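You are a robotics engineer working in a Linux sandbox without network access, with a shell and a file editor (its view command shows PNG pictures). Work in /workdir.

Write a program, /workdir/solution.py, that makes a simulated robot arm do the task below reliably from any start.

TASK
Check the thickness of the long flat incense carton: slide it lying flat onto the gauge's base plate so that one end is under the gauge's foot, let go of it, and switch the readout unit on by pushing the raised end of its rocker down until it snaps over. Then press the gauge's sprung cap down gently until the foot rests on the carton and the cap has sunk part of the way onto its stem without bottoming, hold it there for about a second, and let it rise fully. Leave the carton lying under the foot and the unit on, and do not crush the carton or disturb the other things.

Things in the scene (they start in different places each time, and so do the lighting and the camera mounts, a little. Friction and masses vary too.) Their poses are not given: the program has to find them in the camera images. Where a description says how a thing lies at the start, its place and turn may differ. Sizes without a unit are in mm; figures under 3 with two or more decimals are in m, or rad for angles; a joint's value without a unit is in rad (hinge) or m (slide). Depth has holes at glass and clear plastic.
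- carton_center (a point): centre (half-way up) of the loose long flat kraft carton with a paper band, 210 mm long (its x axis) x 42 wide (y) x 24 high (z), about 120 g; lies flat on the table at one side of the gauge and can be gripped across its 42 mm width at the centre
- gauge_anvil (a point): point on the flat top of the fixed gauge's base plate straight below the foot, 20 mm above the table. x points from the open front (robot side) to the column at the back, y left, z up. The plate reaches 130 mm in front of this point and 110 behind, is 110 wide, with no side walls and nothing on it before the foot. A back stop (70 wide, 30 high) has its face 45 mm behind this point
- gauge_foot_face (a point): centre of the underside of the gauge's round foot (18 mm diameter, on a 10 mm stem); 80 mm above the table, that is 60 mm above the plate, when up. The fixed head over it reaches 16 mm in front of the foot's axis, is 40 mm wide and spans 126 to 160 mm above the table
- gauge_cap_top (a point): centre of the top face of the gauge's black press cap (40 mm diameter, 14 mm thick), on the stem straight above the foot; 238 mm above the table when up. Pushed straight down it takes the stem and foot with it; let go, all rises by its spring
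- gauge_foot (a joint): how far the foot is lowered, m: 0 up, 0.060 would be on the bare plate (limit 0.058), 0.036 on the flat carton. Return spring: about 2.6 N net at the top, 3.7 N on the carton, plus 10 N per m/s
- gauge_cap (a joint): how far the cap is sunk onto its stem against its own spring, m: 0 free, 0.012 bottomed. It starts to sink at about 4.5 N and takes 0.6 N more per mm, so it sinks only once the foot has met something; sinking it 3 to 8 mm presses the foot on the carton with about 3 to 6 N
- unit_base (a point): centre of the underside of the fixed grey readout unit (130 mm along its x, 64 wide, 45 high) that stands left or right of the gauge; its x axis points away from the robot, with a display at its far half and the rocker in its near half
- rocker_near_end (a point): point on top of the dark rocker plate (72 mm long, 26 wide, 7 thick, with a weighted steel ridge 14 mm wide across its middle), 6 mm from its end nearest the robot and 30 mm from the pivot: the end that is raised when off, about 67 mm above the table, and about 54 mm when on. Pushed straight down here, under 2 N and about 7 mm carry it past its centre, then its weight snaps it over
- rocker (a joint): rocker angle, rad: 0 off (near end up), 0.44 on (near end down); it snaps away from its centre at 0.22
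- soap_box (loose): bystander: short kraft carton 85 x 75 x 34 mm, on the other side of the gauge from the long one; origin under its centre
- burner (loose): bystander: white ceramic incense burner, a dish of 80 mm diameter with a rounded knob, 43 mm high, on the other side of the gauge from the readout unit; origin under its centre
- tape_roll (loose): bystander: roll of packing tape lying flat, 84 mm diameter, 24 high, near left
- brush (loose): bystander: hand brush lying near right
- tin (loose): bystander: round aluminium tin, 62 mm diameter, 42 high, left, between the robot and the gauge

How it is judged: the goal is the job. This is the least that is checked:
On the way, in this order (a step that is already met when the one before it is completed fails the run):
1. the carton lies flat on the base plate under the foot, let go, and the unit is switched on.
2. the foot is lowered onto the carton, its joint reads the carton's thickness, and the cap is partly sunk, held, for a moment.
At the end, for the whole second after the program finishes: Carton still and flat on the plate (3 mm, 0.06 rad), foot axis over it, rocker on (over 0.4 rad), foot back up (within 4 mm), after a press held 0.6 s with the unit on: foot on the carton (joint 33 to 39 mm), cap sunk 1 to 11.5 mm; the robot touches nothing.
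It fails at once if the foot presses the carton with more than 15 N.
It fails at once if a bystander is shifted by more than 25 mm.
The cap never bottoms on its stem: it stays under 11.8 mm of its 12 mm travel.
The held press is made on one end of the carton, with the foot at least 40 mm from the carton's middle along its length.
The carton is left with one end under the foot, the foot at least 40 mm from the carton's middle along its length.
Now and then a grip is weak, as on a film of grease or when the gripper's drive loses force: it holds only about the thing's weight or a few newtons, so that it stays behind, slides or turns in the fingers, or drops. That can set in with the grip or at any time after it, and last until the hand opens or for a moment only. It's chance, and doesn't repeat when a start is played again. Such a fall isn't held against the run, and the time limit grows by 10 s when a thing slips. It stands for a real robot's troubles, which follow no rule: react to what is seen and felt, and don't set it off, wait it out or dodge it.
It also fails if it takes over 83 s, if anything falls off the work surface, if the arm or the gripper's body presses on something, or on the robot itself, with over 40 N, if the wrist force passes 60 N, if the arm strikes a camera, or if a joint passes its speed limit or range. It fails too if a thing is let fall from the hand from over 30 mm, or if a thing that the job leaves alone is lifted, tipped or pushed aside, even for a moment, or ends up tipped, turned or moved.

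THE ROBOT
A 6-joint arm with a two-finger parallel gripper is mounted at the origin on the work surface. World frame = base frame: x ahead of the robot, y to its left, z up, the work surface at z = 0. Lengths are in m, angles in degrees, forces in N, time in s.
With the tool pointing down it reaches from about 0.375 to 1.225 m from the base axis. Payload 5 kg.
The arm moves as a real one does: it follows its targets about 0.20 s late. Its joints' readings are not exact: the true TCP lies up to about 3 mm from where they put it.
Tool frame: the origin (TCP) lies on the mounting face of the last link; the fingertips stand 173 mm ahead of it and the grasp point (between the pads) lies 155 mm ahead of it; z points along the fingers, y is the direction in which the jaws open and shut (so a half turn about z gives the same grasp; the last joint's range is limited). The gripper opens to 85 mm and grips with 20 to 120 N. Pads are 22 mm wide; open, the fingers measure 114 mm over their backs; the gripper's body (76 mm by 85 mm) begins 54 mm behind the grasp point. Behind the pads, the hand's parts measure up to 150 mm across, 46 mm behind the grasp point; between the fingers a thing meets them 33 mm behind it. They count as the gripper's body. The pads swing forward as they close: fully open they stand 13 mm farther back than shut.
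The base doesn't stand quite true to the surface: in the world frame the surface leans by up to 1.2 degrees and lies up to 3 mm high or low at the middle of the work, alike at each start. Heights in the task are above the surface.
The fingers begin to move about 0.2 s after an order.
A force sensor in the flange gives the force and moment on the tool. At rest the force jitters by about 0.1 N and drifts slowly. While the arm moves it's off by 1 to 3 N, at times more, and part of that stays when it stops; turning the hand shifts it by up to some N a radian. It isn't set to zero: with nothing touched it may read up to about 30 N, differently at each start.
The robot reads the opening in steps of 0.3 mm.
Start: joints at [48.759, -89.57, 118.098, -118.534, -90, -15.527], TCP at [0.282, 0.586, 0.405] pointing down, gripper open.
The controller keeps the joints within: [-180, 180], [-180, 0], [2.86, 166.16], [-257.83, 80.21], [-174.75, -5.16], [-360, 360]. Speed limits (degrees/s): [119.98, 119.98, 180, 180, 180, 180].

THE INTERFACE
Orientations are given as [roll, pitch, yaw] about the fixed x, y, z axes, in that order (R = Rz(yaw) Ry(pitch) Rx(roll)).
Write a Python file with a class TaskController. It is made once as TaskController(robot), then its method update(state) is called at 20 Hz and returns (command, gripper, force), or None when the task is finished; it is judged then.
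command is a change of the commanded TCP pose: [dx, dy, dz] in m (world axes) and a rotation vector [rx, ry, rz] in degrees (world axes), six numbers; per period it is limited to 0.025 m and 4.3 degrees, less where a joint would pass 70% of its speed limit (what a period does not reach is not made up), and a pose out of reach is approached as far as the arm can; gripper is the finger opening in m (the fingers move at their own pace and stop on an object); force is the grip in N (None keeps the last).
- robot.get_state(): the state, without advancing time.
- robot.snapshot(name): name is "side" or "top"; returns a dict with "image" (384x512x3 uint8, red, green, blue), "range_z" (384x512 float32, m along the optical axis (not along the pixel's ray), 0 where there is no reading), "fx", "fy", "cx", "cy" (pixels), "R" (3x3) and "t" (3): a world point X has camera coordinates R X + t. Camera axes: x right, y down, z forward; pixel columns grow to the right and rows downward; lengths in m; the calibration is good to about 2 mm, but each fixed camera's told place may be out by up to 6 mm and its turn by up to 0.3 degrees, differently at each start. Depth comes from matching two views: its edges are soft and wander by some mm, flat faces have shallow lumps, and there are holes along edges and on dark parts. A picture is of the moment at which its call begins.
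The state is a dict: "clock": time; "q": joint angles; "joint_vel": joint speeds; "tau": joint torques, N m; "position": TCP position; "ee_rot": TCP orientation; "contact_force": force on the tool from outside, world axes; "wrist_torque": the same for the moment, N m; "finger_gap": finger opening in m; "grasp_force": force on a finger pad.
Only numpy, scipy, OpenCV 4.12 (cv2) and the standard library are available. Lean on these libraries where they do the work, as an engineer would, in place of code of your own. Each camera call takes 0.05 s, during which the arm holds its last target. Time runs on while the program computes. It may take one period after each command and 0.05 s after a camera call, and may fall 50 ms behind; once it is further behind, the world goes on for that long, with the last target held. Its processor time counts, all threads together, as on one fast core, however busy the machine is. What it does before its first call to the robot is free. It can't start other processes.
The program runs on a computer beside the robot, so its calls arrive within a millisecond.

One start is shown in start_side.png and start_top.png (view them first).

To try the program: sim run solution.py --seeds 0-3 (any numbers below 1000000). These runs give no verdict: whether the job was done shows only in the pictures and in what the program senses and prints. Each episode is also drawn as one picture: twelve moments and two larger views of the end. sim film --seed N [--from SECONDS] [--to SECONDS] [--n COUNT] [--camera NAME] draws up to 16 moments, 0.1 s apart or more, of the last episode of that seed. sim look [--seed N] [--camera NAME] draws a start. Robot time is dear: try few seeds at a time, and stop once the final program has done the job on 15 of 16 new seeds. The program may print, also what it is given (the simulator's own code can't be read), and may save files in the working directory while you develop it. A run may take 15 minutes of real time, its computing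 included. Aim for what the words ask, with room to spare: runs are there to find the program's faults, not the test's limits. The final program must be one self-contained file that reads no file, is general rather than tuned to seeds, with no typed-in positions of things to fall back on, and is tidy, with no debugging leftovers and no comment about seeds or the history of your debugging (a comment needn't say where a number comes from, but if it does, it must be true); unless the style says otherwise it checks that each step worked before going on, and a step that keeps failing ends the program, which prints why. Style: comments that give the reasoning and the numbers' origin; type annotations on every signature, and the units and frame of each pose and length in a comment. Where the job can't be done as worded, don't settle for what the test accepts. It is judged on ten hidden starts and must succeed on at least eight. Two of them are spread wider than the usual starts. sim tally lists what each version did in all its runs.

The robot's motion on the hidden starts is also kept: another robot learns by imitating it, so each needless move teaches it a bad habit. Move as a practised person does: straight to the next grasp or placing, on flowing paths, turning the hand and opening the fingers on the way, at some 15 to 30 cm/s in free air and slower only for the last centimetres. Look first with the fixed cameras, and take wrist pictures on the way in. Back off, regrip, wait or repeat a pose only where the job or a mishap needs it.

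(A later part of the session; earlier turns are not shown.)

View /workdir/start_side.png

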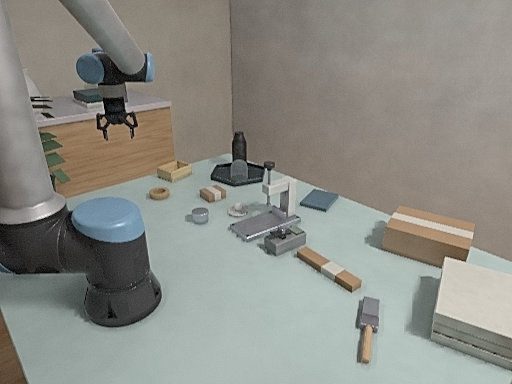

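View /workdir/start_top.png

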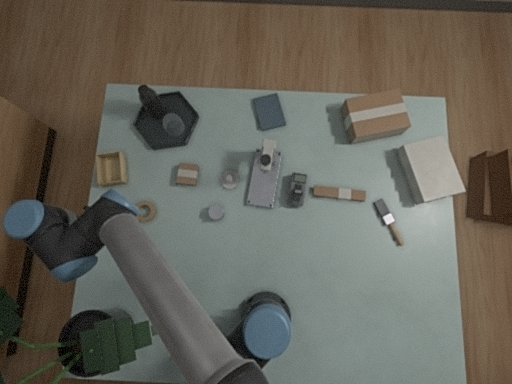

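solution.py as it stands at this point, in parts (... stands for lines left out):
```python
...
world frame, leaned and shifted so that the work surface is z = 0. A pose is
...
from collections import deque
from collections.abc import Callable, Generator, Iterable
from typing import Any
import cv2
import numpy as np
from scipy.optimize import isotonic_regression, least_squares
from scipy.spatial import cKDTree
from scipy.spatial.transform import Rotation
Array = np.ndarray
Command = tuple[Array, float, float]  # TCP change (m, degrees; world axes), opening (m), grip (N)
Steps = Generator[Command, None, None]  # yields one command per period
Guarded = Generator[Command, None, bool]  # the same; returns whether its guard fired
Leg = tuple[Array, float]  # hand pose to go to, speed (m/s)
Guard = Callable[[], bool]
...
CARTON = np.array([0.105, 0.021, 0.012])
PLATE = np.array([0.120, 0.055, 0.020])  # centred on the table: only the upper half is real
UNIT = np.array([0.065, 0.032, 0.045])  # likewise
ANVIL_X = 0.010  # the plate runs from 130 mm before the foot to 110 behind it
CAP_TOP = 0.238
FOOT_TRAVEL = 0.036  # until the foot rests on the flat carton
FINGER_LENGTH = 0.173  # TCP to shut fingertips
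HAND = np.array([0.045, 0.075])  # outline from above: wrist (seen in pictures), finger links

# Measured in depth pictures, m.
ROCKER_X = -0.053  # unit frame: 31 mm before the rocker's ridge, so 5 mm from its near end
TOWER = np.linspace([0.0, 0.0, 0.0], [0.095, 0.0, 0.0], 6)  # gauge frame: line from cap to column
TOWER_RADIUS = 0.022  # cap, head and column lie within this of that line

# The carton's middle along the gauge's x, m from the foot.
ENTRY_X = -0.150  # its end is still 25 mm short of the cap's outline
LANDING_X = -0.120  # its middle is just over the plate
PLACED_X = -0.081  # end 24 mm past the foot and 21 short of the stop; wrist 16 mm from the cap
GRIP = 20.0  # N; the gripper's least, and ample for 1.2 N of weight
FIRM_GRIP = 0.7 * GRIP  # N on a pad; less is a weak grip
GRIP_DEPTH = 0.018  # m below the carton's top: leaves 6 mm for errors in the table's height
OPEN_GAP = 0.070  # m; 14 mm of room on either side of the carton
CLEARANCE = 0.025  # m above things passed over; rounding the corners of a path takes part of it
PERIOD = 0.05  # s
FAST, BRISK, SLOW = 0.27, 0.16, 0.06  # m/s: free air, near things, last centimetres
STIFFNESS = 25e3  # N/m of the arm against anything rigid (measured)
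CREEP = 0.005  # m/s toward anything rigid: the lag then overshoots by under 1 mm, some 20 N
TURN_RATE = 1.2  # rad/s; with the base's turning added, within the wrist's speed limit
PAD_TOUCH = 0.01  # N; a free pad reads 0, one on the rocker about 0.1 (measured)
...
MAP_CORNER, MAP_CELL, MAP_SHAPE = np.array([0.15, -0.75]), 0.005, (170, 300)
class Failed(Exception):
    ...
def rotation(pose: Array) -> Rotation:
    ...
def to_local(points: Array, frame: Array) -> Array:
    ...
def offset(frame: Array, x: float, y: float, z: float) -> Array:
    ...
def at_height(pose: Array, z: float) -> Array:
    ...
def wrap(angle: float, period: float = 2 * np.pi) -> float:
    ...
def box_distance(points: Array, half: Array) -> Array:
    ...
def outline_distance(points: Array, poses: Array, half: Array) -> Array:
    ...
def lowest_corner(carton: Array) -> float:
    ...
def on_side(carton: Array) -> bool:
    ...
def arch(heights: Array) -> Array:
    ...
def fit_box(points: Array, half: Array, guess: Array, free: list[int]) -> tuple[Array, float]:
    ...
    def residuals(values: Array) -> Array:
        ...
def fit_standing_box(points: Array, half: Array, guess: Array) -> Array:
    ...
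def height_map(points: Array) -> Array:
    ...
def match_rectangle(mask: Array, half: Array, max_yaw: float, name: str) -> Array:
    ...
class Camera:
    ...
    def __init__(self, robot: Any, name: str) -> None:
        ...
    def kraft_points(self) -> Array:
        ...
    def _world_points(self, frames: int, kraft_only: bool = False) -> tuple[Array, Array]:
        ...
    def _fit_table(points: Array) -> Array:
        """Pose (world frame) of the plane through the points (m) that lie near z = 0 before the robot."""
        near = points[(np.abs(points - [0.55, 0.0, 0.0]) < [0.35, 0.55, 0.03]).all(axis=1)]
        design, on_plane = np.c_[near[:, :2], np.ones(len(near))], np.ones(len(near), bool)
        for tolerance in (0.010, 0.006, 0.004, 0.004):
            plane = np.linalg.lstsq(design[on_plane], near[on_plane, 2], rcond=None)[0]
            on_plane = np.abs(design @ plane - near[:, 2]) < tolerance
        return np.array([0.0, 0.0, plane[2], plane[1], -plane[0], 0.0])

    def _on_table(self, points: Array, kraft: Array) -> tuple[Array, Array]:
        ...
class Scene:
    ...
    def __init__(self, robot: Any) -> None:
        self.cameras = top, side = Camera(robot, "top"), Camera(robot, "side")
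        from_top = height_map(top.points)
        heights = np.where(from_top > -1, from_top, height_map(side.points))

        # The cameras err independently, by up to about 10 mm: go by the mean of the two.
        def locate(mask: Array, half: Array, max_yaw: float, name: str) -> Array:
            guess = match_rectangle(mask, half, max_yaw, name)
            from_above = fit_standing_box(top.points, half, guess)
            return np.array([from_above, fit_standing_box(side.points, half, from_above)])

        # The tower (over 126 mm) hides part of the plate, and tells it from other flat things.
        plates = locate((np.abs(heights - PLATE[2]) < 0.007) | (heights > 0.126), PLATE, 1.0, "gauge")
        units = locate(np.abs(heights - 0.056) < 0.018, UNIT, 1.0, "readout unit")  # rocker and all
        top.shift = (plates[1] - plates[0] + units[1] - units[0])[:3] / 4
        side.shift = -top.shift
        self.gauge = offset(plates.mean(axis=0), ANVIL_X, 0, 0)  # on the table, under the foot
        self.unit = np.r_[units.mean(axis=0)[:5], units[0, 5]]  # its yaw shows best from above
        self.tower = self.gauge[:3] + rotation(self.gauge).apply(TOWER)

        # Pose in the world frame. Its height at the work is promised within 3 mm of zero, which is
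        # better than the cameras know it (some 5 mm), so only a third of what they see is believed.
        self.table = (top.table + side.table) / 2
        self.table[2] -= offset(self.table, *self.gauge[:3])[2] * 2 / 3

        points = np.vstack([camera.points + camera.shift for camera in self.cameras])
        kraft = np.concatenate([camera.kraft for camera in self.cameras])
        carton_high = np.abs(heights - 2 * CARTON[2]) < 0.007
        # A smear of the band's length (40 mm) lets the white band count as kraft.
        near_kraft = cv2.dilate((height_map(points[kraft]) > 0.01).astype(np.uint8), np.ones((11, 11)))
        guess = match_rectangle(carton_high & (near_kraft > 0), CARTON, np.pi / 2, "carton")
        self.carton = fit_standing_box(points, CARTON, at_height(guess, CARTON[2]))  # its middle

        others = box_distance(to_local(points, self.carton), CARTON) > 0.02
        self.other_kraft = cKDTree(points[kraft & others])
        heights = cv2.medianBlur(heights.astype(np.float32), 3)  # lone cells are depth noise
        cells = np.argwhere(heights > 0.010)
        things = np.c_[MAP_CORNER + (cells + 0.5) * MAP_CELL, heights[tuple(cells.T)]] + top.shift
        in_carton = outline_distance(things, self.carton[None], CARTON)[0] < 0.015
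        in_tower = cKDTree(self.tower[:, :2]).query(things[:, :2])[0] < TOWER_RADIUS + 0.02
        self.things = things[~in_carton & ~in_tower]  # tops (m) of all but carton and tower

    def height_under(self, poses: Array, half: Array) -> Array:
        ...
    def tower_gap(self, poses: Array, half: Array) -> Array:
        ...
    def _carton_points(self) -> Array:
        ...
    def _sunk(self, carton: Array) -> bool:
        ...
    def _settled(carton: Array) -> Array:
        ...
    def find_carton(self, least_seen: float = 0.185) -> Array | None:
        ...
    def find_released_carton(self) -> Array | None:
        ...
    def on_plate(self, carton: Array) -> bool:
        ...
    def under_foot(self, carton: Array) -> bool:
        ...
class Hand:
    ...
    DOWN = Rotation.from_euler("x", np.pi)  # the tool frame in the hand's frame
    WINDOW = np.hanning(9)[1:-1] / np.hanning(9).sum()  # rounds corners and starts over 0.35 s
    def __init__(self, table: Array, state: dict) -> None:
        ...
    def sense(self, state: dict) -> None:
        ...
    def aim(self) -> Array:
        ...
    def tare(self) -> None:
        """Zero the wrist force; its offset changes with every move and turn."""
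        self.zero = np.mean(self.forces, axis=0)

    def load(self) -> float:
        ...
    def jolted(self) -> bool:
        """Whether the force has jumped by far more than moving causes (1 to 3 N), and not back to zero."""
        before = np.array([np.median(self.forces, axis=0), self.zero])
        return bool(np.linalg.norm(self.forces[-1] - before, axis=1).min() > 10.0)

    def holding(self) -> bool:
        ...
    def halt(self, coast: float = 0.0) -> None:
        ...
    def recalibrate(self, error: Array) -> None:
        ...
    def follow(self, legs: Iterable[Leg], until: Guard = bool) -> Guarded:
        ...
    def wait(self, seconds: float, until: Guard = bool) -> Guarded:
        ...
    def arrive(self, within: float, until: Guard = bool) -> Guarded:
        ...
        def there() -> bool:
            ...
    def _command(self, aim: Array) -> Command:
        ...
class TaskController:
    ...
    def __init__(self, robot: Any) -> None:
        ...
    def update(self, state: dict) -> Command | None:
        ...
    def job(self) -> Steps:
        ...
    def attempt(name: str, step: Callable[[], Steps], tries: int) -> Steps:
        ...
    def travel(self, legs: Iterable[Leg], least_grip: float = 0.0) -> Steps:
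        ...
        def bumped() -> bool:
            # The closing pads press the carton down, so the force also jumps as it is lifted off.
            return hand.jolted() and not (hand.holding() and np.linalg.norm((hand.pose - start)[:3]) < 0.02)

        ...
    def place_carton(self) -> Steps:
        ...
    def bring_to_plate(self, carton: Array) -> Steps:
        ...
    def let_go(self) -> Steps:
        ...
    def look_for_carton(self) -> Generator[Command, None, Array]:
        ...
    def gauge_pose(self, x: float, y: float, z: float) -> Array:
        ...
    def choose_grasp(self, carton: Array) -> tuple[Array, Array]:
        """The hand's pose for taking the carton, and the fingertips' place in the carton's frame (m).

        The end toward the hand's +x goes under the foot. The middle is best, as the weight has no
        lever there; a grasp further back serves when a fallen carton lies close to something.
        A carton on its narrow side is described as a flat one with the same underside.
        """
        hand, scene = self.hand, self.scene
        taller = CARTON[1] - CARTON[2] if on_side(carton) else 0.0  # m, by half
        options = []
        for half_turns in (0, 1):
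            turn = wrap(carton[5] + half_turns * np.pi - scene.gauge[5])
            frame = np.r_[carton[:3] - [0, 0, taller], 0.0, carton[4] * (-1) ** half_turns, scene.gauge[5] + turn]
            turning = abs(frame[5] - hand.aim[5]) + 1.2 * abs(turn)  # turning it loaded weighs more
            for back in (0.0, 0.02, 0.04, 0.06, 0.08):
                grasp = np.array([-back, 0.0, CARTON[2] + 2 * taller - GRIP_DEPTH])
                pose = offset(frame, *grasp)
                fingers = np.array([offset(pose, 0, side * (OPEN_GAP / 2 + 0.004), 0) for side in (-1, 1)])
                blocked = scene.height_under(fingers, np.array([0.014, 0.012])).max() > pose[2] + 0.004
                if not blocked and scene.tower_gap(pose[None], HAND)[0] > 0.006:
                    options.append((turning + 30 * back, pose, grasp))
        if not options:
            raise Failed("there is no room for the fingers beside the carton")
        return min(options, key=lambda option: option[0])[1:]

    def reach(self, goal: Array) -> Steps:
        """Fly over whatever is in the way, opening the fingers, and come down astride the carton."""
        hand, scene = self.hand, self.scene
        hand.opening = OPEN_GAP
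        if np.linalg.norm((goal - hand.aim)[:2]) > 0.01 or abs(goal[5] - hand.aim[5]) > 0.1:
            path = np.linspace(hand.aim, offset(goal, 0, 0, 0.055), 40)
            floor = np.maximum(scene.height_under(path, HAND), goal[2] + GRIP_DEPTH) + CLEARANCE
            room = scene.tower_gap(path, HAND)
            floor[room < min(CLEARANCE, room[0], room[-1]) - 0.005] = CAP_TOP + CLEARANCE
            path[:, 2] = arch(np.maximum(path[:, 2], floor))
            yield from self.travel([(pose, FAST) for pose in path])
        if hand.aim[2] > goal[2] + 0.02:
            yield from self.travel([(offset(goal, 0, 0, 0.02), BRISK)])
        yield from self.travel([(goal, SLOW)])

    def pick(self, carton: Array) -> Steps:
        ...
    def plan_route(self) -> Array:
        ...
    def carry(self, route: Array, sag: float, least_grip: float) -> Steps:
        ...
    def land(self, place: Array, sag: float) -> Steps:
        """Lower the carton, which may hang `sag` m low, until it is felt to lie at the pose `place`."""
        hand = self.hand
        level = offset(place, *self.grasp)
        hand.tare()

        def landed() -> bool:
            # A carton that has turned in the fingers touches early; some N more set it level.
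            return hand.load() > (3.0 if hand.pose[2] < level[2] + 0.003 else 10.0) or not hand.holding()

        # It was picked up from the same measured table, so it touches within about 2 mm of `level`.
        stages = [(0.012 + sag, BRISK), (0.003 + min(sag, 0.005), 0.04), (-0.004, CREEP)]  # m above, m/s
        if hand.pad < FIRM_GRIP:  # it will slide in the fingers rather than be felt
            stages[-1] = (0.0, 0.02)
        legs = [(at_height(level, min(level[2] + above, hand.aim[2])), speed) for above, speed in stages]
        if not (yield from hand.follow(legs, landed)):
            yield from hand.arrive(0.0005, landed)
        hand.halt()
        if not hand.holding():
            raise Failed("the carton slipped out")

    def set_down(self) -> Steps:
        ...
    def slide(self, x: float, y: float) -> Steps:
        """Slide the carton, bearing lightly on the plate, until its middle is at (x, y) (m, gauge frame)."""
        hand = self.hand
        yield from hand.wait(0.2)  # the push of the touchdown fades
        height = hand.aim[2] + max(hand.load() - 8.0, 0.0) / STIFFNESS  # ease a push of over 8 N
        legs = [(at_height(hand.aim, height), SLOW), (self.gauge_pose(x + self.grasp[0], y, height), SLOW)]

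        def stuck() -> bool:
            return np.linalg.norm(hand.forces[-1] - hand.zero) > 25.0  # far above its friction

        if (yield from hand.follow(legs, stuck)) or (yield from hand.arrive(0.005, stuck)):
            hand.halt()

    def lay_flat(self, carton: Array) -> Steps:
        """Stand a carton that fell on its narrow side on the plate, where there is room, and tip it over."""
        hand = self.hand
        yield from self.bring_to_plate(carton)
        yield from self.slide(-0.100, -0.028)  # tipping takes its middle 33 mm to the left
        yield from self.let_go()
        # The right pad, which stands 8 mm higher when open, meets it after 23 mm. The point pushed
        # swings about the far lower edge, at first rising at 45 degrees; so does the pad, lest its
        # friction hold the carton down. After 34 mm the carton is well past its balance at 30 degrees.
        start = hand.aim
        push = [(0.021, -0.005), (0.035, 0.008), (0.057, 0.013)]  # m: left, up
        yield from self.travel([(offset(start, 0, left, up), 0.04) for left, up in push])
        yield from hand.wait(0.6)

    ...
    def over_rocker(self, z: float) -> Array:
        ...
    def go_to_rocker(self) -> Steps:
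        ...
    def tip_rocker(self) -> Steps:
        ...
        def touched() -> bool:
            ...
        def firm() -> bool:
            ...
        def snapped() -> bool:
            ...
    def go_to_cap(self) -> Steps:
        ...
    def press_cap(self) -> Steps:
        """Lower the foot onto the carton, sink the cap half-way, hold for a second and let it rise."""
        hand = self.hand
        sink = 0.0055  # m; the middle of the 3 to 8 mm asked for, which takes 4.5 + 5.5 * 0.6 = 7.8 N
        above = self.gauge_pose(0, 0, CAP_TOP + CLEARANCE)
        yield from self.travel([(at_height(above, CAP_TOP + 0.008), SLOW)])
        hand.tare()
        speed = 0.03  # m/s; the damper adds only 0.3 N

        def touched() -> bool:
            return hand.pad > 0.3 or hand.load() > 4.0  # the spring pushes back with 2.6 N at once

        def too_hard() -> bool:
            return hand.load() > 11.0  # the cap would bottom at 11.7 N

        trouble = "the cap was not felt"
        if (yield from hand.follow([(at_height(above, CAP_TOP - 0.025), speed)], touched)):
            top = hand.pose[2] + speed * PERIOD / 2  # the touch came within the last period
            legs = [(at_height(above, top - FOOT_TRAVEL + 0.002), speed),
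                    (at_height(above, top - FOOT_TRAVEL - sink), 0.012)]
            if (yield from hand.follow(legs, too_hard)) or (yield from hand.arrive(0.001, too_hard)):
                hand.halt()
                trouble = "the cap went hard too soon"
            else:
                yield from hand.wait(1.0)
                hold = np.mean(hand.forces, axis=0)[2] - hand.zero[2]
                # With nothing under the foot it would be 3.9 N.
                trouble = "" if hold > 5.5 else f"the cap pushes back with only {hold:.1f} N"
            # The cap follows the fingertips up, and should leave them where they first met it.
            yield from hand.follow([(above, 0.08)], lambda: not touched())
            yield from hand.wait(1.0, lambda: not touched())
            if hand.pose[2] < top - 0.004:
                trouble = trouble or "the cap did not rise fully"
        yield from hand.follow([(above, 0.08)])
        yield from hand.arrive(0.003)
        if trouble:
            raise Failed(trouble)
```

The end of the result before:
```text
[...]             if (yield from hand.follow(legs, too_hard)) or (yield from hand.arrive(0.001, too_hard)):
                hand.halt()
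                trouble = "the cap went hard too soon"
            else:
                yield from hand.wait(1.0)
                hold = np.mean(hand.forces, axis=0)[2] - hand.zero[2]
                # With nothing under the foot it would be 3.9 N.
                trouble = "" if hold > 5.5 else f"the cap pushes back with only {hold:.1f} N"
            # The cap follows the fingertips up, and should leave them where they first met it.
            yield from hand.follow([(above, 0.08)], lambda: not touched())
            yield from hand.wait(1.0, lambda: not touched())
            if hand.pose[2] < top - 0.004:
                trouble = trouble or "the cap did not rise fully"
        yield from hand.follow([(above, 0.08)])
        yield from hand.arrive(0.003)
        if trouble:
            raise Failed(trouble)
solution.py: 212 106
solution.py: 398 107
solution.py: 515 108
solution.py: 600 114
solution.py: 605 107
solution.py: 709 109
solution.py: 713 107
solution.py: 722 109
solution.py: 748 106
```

```bash
cd /workdir; python3 - <<'E'
s=open('solution.py').read()
def rep(a,b):
    global s
    assert s.count(a)==1,(s.count(a),a)
    s=s.replace(a,b)
rep("self.zero = np.mean(self.forces, axis=0)","self.zero = np.median(self.forces, axis=0)  # a touch that has just begun does not count")
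rep("return hand.pad > 0.3 or hand.load() > 4.0  # the spring pushes back with 2.6 N at once","return hand.pad > 0.3  # the spring pushes back with 2.6 N at once, half on each pad")
rep('''        if (yield from hand.follow([(at_height(above, CAP_TOP - 0.025), speed)], touched)):
''','''        search = [(at_height(above, CAP_TOP - 0.025), speed)]
        if (yield from hand.follow(search, lambda: touched() or too_hard())):
            hand.tare()  # again, as the slow approach gives the quietest readings
''')
rep('''            floor = np.maximum(scene.height_under(path, HAND)''','''            # Keep off the base, near which its joint would have to turn too fast.
            radius = np.linalg.norm(path[:, :2], axis=1, keepdims=True)
            path[:, :2] *= np.maximum(min(0.35, radius[0, 0], radius[-1, 0]) / radius, 1)
            floor = np.maximum(scene.height_under(path, HAND)''')
rep("unit frame: 31 mm before the rocker's ridge, so 5 mm from its near end","unit frame: about 30 mm before the rocker's ridge, close to its near end")
rep("the band's length (40 mm)","about the band's length")
rep("at first rising at 45 degrees; so does","at first rising at some 40 degrees; so does")
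rep('"""Pose (world frame) of the plane through the points (m) that lie near z = 0 before the robot."""','"""Pose (world frame) of the plane through those points (m) before the robot near z = 0."""')
rep('''            frame = np.r_[carton[:3] - [0, 0, taller], 0.0, carton[4] * (-1) ** half_turns, scene.gauge[5] + turn]
''','''            angles = 0.0, carton[4] * (-1) ** half_turns, scene.gauge[5] + turn
            frame = np.r_[carton[:3] - [0, 0, taller], angles]
''')
rep('''                fingers = np.array([offset(pose, 0, side * (OPEN_GAP / 2 + 0.004), 0) for side in (-1, 1)])
                blocked = scene.height_under(fingers, np.array([0.014, 0.012])).max() > pose[2] + 0.004
''','''                # Each finger is 22 by 14 mm, and sweeps inward as it closes.
                spots = np.array([offset(pose, 0, side * (OPEN_GAP / 2 + 0.004), 0) for side in (-1, 1)])
                blocked = scene.height_under(spots, np.array([0.014, 0.012])).max() > pose[2] + 0.004
''')
rep("options.append((turning + 30 * back, pose, grasp))","options.append((turning + 30 * back, pose, grasp))  # 20 mm cost as 0.6 rad")
rep('"""Slide the carton, bearing lightly on the plate, until its middle is at (x, y) (m, gauge frame)."""','"""Slide the carton lightly along the plate until its middle is at (x, y) (m, gauge frame)."""')
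rep('''        legs = [(at_height(hand.aim, height), SLOW), (self.gauge_pose(x + self.grasp[0], y, height), SLOW)]
''','''        goal = self.gauge_pose(x + self.grasp[0], y, height)
        legs = [(at_height(hand.aim, height), SLOW), (goal, SLOW)]
''')
rep('"""Stand a carton that fell on its narrow side on the plate, where there is room, and tip it over."""','"""Take a carton that stands on its narrow side to the plate, where there is room to tip it."""')
rep('''        # swings about the far lower edge, at first rising at some 40 degrees; so does the pad, lest its
        # friction hold the carton down. After 34 mm the carton is well past its balance at 30 degrees.
''','''        # swings about the far lower edge, at first rising at some 40 degrees; so does the pad, lest
        # its friction hold the carton down. 34 mm on, the carton is well past its point of balance.
''')
rep('''            return hand.jolted() and not (hand.holding() and np.linalg.norm((hand.pose - start)[:3]) < 0.02)
''','''            lifting_off = hand.holding() and np.linalg.norm((hand.pose - start)[:3]) < 0.02
            return hand.jolted() and not lifting_off
''')
rep('"""Whether the force has jumped by far more than moving causes (1 to 3 N), and not back to zero."""','"""Whether the force has jumped, other than back to zero; moving causes only 1 to 3 N."""')
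rep('''            return hand.load() > (3.0 if hand.pose[2] < level[2] + 0.003 else 10.0) or not hand.holding()
''','''            early = hand.pose[2] > level[2] + 0.003
            return hand.load() > (10.0 if early else 3.0) or not hand.holding()
''')
rep('''        # It was picked up from the same measured table, so it touches within about 2 mm of `level`.
''','''        # It was picked up from the same measured table, so it touches within about 2 mm of `level`.
        # Each stage is the height to go to (m above `level`) and the speed (m/s).
''')
rep("(-0.004, CREEP)]  # m above, m/s","(-0.004, CREEP)]")
rep('''        legs = [(at_height(level, min(level[2] + above, hand.aim[2])), speed) for above, speed in stages]''','''        legs = [(at_height(level, min(level[2] + up, hand.aim[2])), speed) for up, speed in stages]''')
open('solution.py','w').write(s)
E
awk 'length>105{print FILENAME": "FNR" "length}' solution.py; sed -n 280,570p solution.py; sim run solution.py --seeds 100-105 | grep -v drawn
```

```text
solution.py: 757 106
        """Room (m), seen from above, between the gauge's tower and a rectangle at each pose."""
        return outline_distance(self.tower, poses, half).min(axis=1) - TOWER_RADIUS

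    def _carton_points(self) -> Array:
        """Fresh points (m) of the carton: kraft that was not there at the start, without strays."""
        points = np.vstack([camera.kraft_points() for camera in self.cameras])
        points = points[np.isinf(self.other_kraft.query(points, distance_upper_bound=0.012)[0])]
        # Soft depth edges leave thin trails of points behind the carton; its faces are dense.
        points = points[cKDTree(points).query_ball_point(points, 0.009, return_length=True) >= 5]
        if len(points) < 50:
            return points[:0]
        # Keep the most points that lie around one line through two of them.
        first, second = np.random.default_rng(0).choice(points, (2, 40, 1))
        axes = (second - first) / (np.linalg.norm(second - first, axis=2, keepdims=True) + 1e-9)
        spans = points - first
        along = (spans * axes).sum(axis=2)
        around = ((spans ** 2).sum(axis=2) - along ** 2 < 0.045 ** 2) & (np.abs(along) < 0.23)
        return points[around[around.sum(axis=1).argmax()]]

    def _sunk(self, carton: Array) -> bool:
        """Whether a carton at this pose would be deep in the table or the plate."""
        over_plate = box_distance(to_local(carton[:3], self.gauge)[:2] + [ANVIL_X, 0], PLATE[:2]) < 0
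        underside = lowest_corner(carton * [1, 1, 1, 1, 0, 1])  # below its middle
        return bool(lowest_corner(carton) < -0.008 or (over_plate and underside < PLATE[2] - 0.008))

    @staticmethod
    def _settled(carton: Array) -> Array:
        """The pose made exactly level if it is seen to lie flat on the table or the plate."""
        for support in (0.0, PLATE[2]):
            if (np.abs(carton[2:5] - [support + CARTON[2], 0, 0]) < [0.005, 0.4, 0.05]).all():
                return np.r_[carton[:2], support + CARTON[2], 0.0, 0.0, carton[5]]
        return carton

    def find_carton(self, least_seen: float = 0.185) -> Array | None:
        """Pose of the carton's middle, however it lies now; None if under `least_seen` m of it shows."""
        points = self._carton_points()
        if not len(points):
            return None
        middle = points.mean(axis=0)
        axis = np.linalg.svd(points - middle, full_matrices=False)[2][0]
        axis *= np.copysign(1, axis[:2] @ self.cameras[1].heading[:2])
        near, far = np.percentile((points - middle) @ axis, [0.5, 99.5])
        if not least_seen < far - near < 2 * CARTON[0] + 0.04:
            return None
        # The end toward the side camera shows best, and the faces in view lie above the middle.
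        middle += axis * (near + CARTON[0]) - [0, 0, 0.008]
        angles = [-np.arcsin(axis[2]), np.arctan2(axis[1], axis[0])]
        fits = [fit_box(points, CARTON, np.r_[middle, roll, angles], list(range(6)))
                for roll in (0.0, np.pi / 2)]  # flat, or on its narrow side
        pose = min(fits, key=lambda fit: (self._sunk(fit[0]), fit[1]))[0]
        pose[3] = wrap(pose[3], np.pi)
        return self._settled(pose)

    def find_released_carton(self) -> Array | None:
        """Pose of the middle of a carton just left square on the plate; None if it does not show.

        The hand may hide all but the end that sticks out in front, so only the position is fitted.
        """
        points = self._carton_points()
        if not len(points):
            return None
        front = np.percentile(to_local(points, self.gauge)[:, 0], 0.5)
        guess = offset(self.gauge, front + CARTON[0], 0, PLATE[2] + CARTON[2])
        return self._settled(fit_box(points, CARTON, guess, [0, 1, 2])[0])

    def on_plate(self, carton: Array) -> bool:
        """Whether a carton at this pose lies flat on the plate, roughly along it."""
        x, y, z = to_local(carton[:3], self.gauge)
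        return bool(abs(z - PLATE[2] - CARTON[2]) < 0.001 and -0.135 < x < 0 and abs(y) < 0.04
                    and abs(wrap(carton[5] - self.gauge[5], np.pi)) < 0.5)

    def under_foot(self, carton: Array) -> bool:
        """Whether the whole foot (9 mm radius) is over one end of a carton that lies on the plate."""
        x, y, _ = np.abs(to_local(self.gauge[:3], carton))
        return self.on_plate(carton) and bool(0.050 < x < CARTON[0] - 0.010 and y < CARTON[1] - 0.009)


# ------------------------------------------------------------------------------------ motion

class Hand:
    """Streams smooth commands along straight legs and keeps what the robot senses."""

    DOWN = Rotation.from_euler("x", np.pi)  # the tool frame in the hand's frame
    WINDOW = np.hanning(9)[1:-1] / np.hanning(9).sum()  # rounds corners and starts over 0.35 s

    def __init__(self, table: Array, state: dict) -> None:
        self.table = table  # pose of the table frame in the world frame
        self.opening = state["finger_gap"]  # m, as ordered
        self.forces: deque[Array] = deque(maxlen=8)  # N, world axes
        self.zero = np.asarray(state["contact_force"])  # N; the reading with nothing touched
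        self.aims = deque([np.zeros(6)], maxlen=len(self.WINDOW))  # latest unsmoothed poses
        self.sense(state)
        self.sent = self.pose  # the pose last commanded
        self.halt()

    def sense(self, state: dict) -> None:
        """Take in the state of this period."""
        tool = rotation(self.table).inv() * Rotation.from_euler("xyz", state["ee_rot"], degrees=True)
        tips = to_local(state["position"], self.table) + tool.apply([0, 0, FINGER_LENGTH])
        self.pose = np.r_[tips, (tool * self.DOWN).as_euler("xyz")]
        self.pose[5] = self.aim[5] + wrap(self.pose[5] - self.aim[5])
        self.gap, self.pad = state["finger_gap"], state["grasp_force"]  # m, N
        self.forces.append(np.asarray(state["contact_force"]))

    @property
    def aim(self) -> Array:
        """The pose at which the legs so far end."""
        return self.aims[-1]

    def tare(self) -> None:
        """Zero the wrist force; its offset changes with every move and turn."""
        self.zero = np.median(self.forces, axis=0)  # a touch that has just begun does not count

    def load(self) -> float:
        """Upward force (N) on the hand since the last tare."""
        return self.forces[-1][2] - self.zero[2]

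    def jolted(self) -> bool:
        """Whether the force has jumped, other than back to zero; moving causes only 1 to 3 N."""
        before = np.array([np.median(self.forces, axis=0), self.zero])
        return bool(np.linalg.norm(self.forces[-1] - before, axis=1).min() > 10.0)

    def holding(self) -> bool:
        """Whether the shut fingers have the carton between them, in whatever attitude."""
        return self.opening == 0 and self.gap > 0.015 and self.pad > 0.1

    def halt(self, coast: float = 0.0) -> None:
        """Stop, taking back the lead of the commands over the arm but for the share `coast`."""
        self.aims.extend([self.pose + coast * (self.sent - self.pose)] * len(self.WINDOW))

    def recalibrate(self, error: Array) -> None:
        """Take note that the hand, at rest, is `error` (m) from where it was thought to be."""
        self.table = offset(self.table, *-error)
        self.pose, self.sent = (pose + np.r_[error, 0, 0, 0] for pose in (self.pose, self.sent))
        self.halt(coast=1.0)

    def follow(self, legs: Iterable[Leg], until: Guard = bool) -> Guarded:
        """Go along the legs. This returns in mid-motion, so that further legs follow on smoothly."""
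        poses, times = [self.aim], [0.0]
        for pose, speed in legs:
            change = pose - poses[-1]
            times.append(times[-1] + max(np.linalg.norm(change[:3]) / speed,
                                         np.linalg.norm(change[3:]) / TURN_RATE, 1e-6))
            poses.append(pose)
        for time in np.linspace(0, times[-1], max(round(times[-1] / PERIOD), 1) + 1)[1:]:
            if until():
                return True
            yield self._command(np.array([np.interp(time, times, each) for each in np.transpose(poses)]))
        return False

    def wait(self, seconds: float, until: Guard = bool) -> Guarded:
        """Keep the aim for so long."""
        for _ in range(round(seconds / PERIOD)):
            if until():
                return True
            yield self._command(self.aim)
        return until()

    def arrive(self, within: float, until: Guard = bool) -> Guarded:
        """Let the arm catch up with its aim, to `within` m."""
        def there() -> bool:
            return until() or bool(np.linalg.norm((self.aim - self.pose)[:3]) < within)

        if not (yield from self.wait(1.2, there)) and abs(self.load()) < 10.0:
            self.sent = self.pose  # the controller cut a command short, and does not make that up
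            yield from self.wait(1.2, there)
        return until()

    def _command(self, aim: Array) -> Command:
        """Move the aim to a pose, and command the smoothed pose."""
        self.aims.append(aim)
        change = self.WINDOW @ np.array(self.aims) - self.sent
        # Stay inside the controller's limits for one period, or it would drop part of the command.
        change /= max(1.0, np.linalg.norm(change[:3]) / 0.015, np.linalg.norm(change[3:]) / 0.065)
        before, self.sent = self.sent, self.sent + change
        lean = rotation(self.table)
        move = offset(self.sent, 0, 0, FINGER_LENGTH)[:3] - offset(before, 0, 0, FINGER_LENGTH)[:3]
        turn = (rotation(self.sent) * rotation(before).inv()).as_rotvec(degrees=True)
        return np.r_[lean.apply(move), lean.apply(turn)], self.opening, GRIP


# --------------------------------------------------------------------------------------- job

class TaskController:
    """Runs the job as a generator that yields one command per period."""

    scene: Scene
    hand: Hand | None = None
    carton: Array | None  # pose of its middle as first seen; None once it has been touched

    def __init__(self, robot: Any) -> None:
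        self.robot = robot
        self.grasp = np.zeros(3)  # m; the fingertips in the held carton's frame
        self.route = np.zeros((0, 6))  # poses of the carton's middle on its way to the gauge
        self.rocker_x = ROCKER_X  # m, unit frame; where to push
        self.steps = self.job()

    def update(self, state: dict) -> Command | None:
        """The next command, or None when the job is done or given up."""
        if self.hand:
            self.hand.sense(state)
        try:
            return next(self.steps, None)
        except Failed as reason:
            print(f"Giving up: {reason}.")
            return None

    def job(self) -> Steps:
        """The whole task."""
        self.scene = Scene(self.robot)
        self.hand = Hand(self.scene.table, self.robot.get_state())
        self.carton = self.scene.carton
        yield from self.attempt("placing the carton", self.place_carton, tries=6)
        yield from self.attempt("going to the rocker", self.go_to_rocker, tries=2)
        yield from self.attempt("switching on", self.tip_rocker, tries=3)
        yield from self.attempt("going to the cap", self.go_to_cap, tries=2)
        yield from self.attempt("pressing the cap", self.press_cap, tries=2)
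        print("Done: carton under the foot, unit on, cap pressed and risen.")

    @staticmethod
    def attempt(name: str, step: Callable[[], Steps], tries: int) -> Steps:
        """Run a step until it works."""
        for _ in range(tries):
            try:
                return (yield from step())
            except Failed as reason:
                print(f"Trouble {name}: {reason}.")
        raise Failed(f"{name} failed {tries} times")

    def travel(self, legs: Iterable[Leg], least_grip: float = 0.0) -> Steps:
        """Follow legs through free air; stop at a bump, or if the pads' force (N) sinks too low."""
        hand, start = self.hand, self.hand.pose

        def bumped() -> bool:
            # The closing pads press the carton down, so the force also jumps as it is lifted off.
            lifting_off = hand.holding() and np.linalg.norm((hand.pose - start)[:3]) < 0.02
            return hand.jolted() and not lifting_off

        if (yield from hand.follow(legs, lambda: bumped() or hand.pad < least_grip)):
            reason = "the hand bumped into something" if bumped() else "the carton slipped"
            hand.halt(0.0 if bumped() else 0.6)
            yield from hand.wait(0.5)  # whatever fell or was knocked comes to rest
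            raise Failed(reason)

    # ----- the carton

    def place_carton(self) -> Steps:
        """Bring the carton under the foot from wherever it is, let go, and look at the result."""
        hand, scene = self.hand, self.scene
        carton, self.carton = self.carton, None
        if carton is None:
            if hand.holding():
                yield from self.set_down()
            carton = yield from self.look_for_carton()
            if on_side(carton):
                yield from self.lay_flat(carton)
                carton = yield from self.look_for_carton()
                if on_side(carton):
                    raise Failed("the carton still stands on its narrow side")
            if scene.under_foot(carton):
                return
        yield from self.bring_to_plate(carton)
        yield from self.slide(PLACED_X, 0.0)
        yield from self.let_go()
        carton = scene.find_released_carton()
        if carton is None or not scene.on_plate(carton):
            raise Failed("the carton is not seen to lie flat on the plate")
        if not scene.under_foot(carton):
            # The jaws centred it, so any sideways miss is the cameras' error against the arm.
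            miss = np.clip(to_local(carton[:3], hand.pose)[1], -0.012, 0.012)
            hand.recalibrate(rotation(hand.pose).apply([0, miss, 0]))
            raise Failed("the carton's end is not well under the foot")

    def bring_to_plate(self, carton: Array) -> Steps:
        """Grip the carton at this pose and, unless it lies there already, lay it on the plate."""
        yield from self.pick(carton)
        if not self.scene.on_plate(carton):
            self.route = self.plan_route()
            sag = 0.005 if carton[3:5].any() else 0.0  # m; unless it lay flat, its height is unsure
            # A sound grip keeps its force within 0.5 N; it sags as the carton moves on the pads.
            yield from self.carry(self.route, sag, least_grip=min(self.hand.pad, GRIP) - 1.2)
            yield from self.land(self.gauge_pose(LANDING_X, 0, PLATE[2] + CARTON[2]), sag)

    def let_go(self) -> Steps:
        """Open the fingers until they are clear of the carton."""
        self.hand.opening = OPEN_GAP
        yield from self.hand.wait(1.0, lambda: self.hand.gap > OPEN_GAP - 0.015)

    def look_for_carton(self) -> Generator[Command, None, Array]:
        """Open the hand and return the carton's pose, moving the arm only as far as it hides it."""
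        hand = self.hand
seed 100: ran (19.7 s, 0.2 s of it while the program computed)
  peaks (forces smoothed over 0.04 s; joint_speed as a share of its limit): {'wrist_N': 48.33, 'joint_speed': 0.3}
  printed:
    Trouble placing the carton: the carton slipped.
    Done: carton under the foot, unit on, cap pressed and risen.
seed 101: ran (19.37 s, 0.17 s of it while the program computed)
  peaks (forces smoothed over 0.04 s; joint_speed as a share of its limit): {'wrist_N': 16.58, 'joint_speed': 0.37}
  printed:
    Done: carton under the foot, unit on, cap pressed and risen.
seed 102: ran (18.1 s, 0.2 s of it while the program computed)
  peaks (forces smoothed over 0.04 s; joint_speed as a share of its limit): {'wrist_N': 16.51, 'joint_speed': 0.4}
  printed:
    Done: carton under the foot, unit on, cap pressed and risen.
seed 103: ran (17.97 s, 0.17 s of it while the program computed)
  peaks (forces smoothed over 0.04 s; joint_speed as a share of its limit): {'wrist_N': 17.53, 'joint_speed': 0.44}
  printed:
    Done: carton under the foot, unit on, cap pressed and risen.
seed 104: ran (28.42 s, 0.17 s of it while the program computed)
  peaks (forces smoothed over 0.04 s; joint_speed as a share of its limit): {'wrist_N': 55.35, 'joint_speed': 0.38}
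  printed:
    Trouble placing the carton: the carton is not seen to lie flat on the plate.
    Trouble placing the carton: the carton is not seen to lie flat on the plate.
    Trouble placing the carton: the carton slipped.
    Trouble placing the carton: the carton slipped.
    Done: carton under the foot, unit on, cap pressed and risen.
seed 105: ran (17.77 s, 0.17 s of it while the program computed)
  peaks (forces smoothed over 0.04 s; joint_speed as a share of its limit): {'wrist_N': 20.34, 'joint_speed': 0.32}
  printed:
    Done: carton under the foot, unit on, cap pressed and risen.
6 run
```

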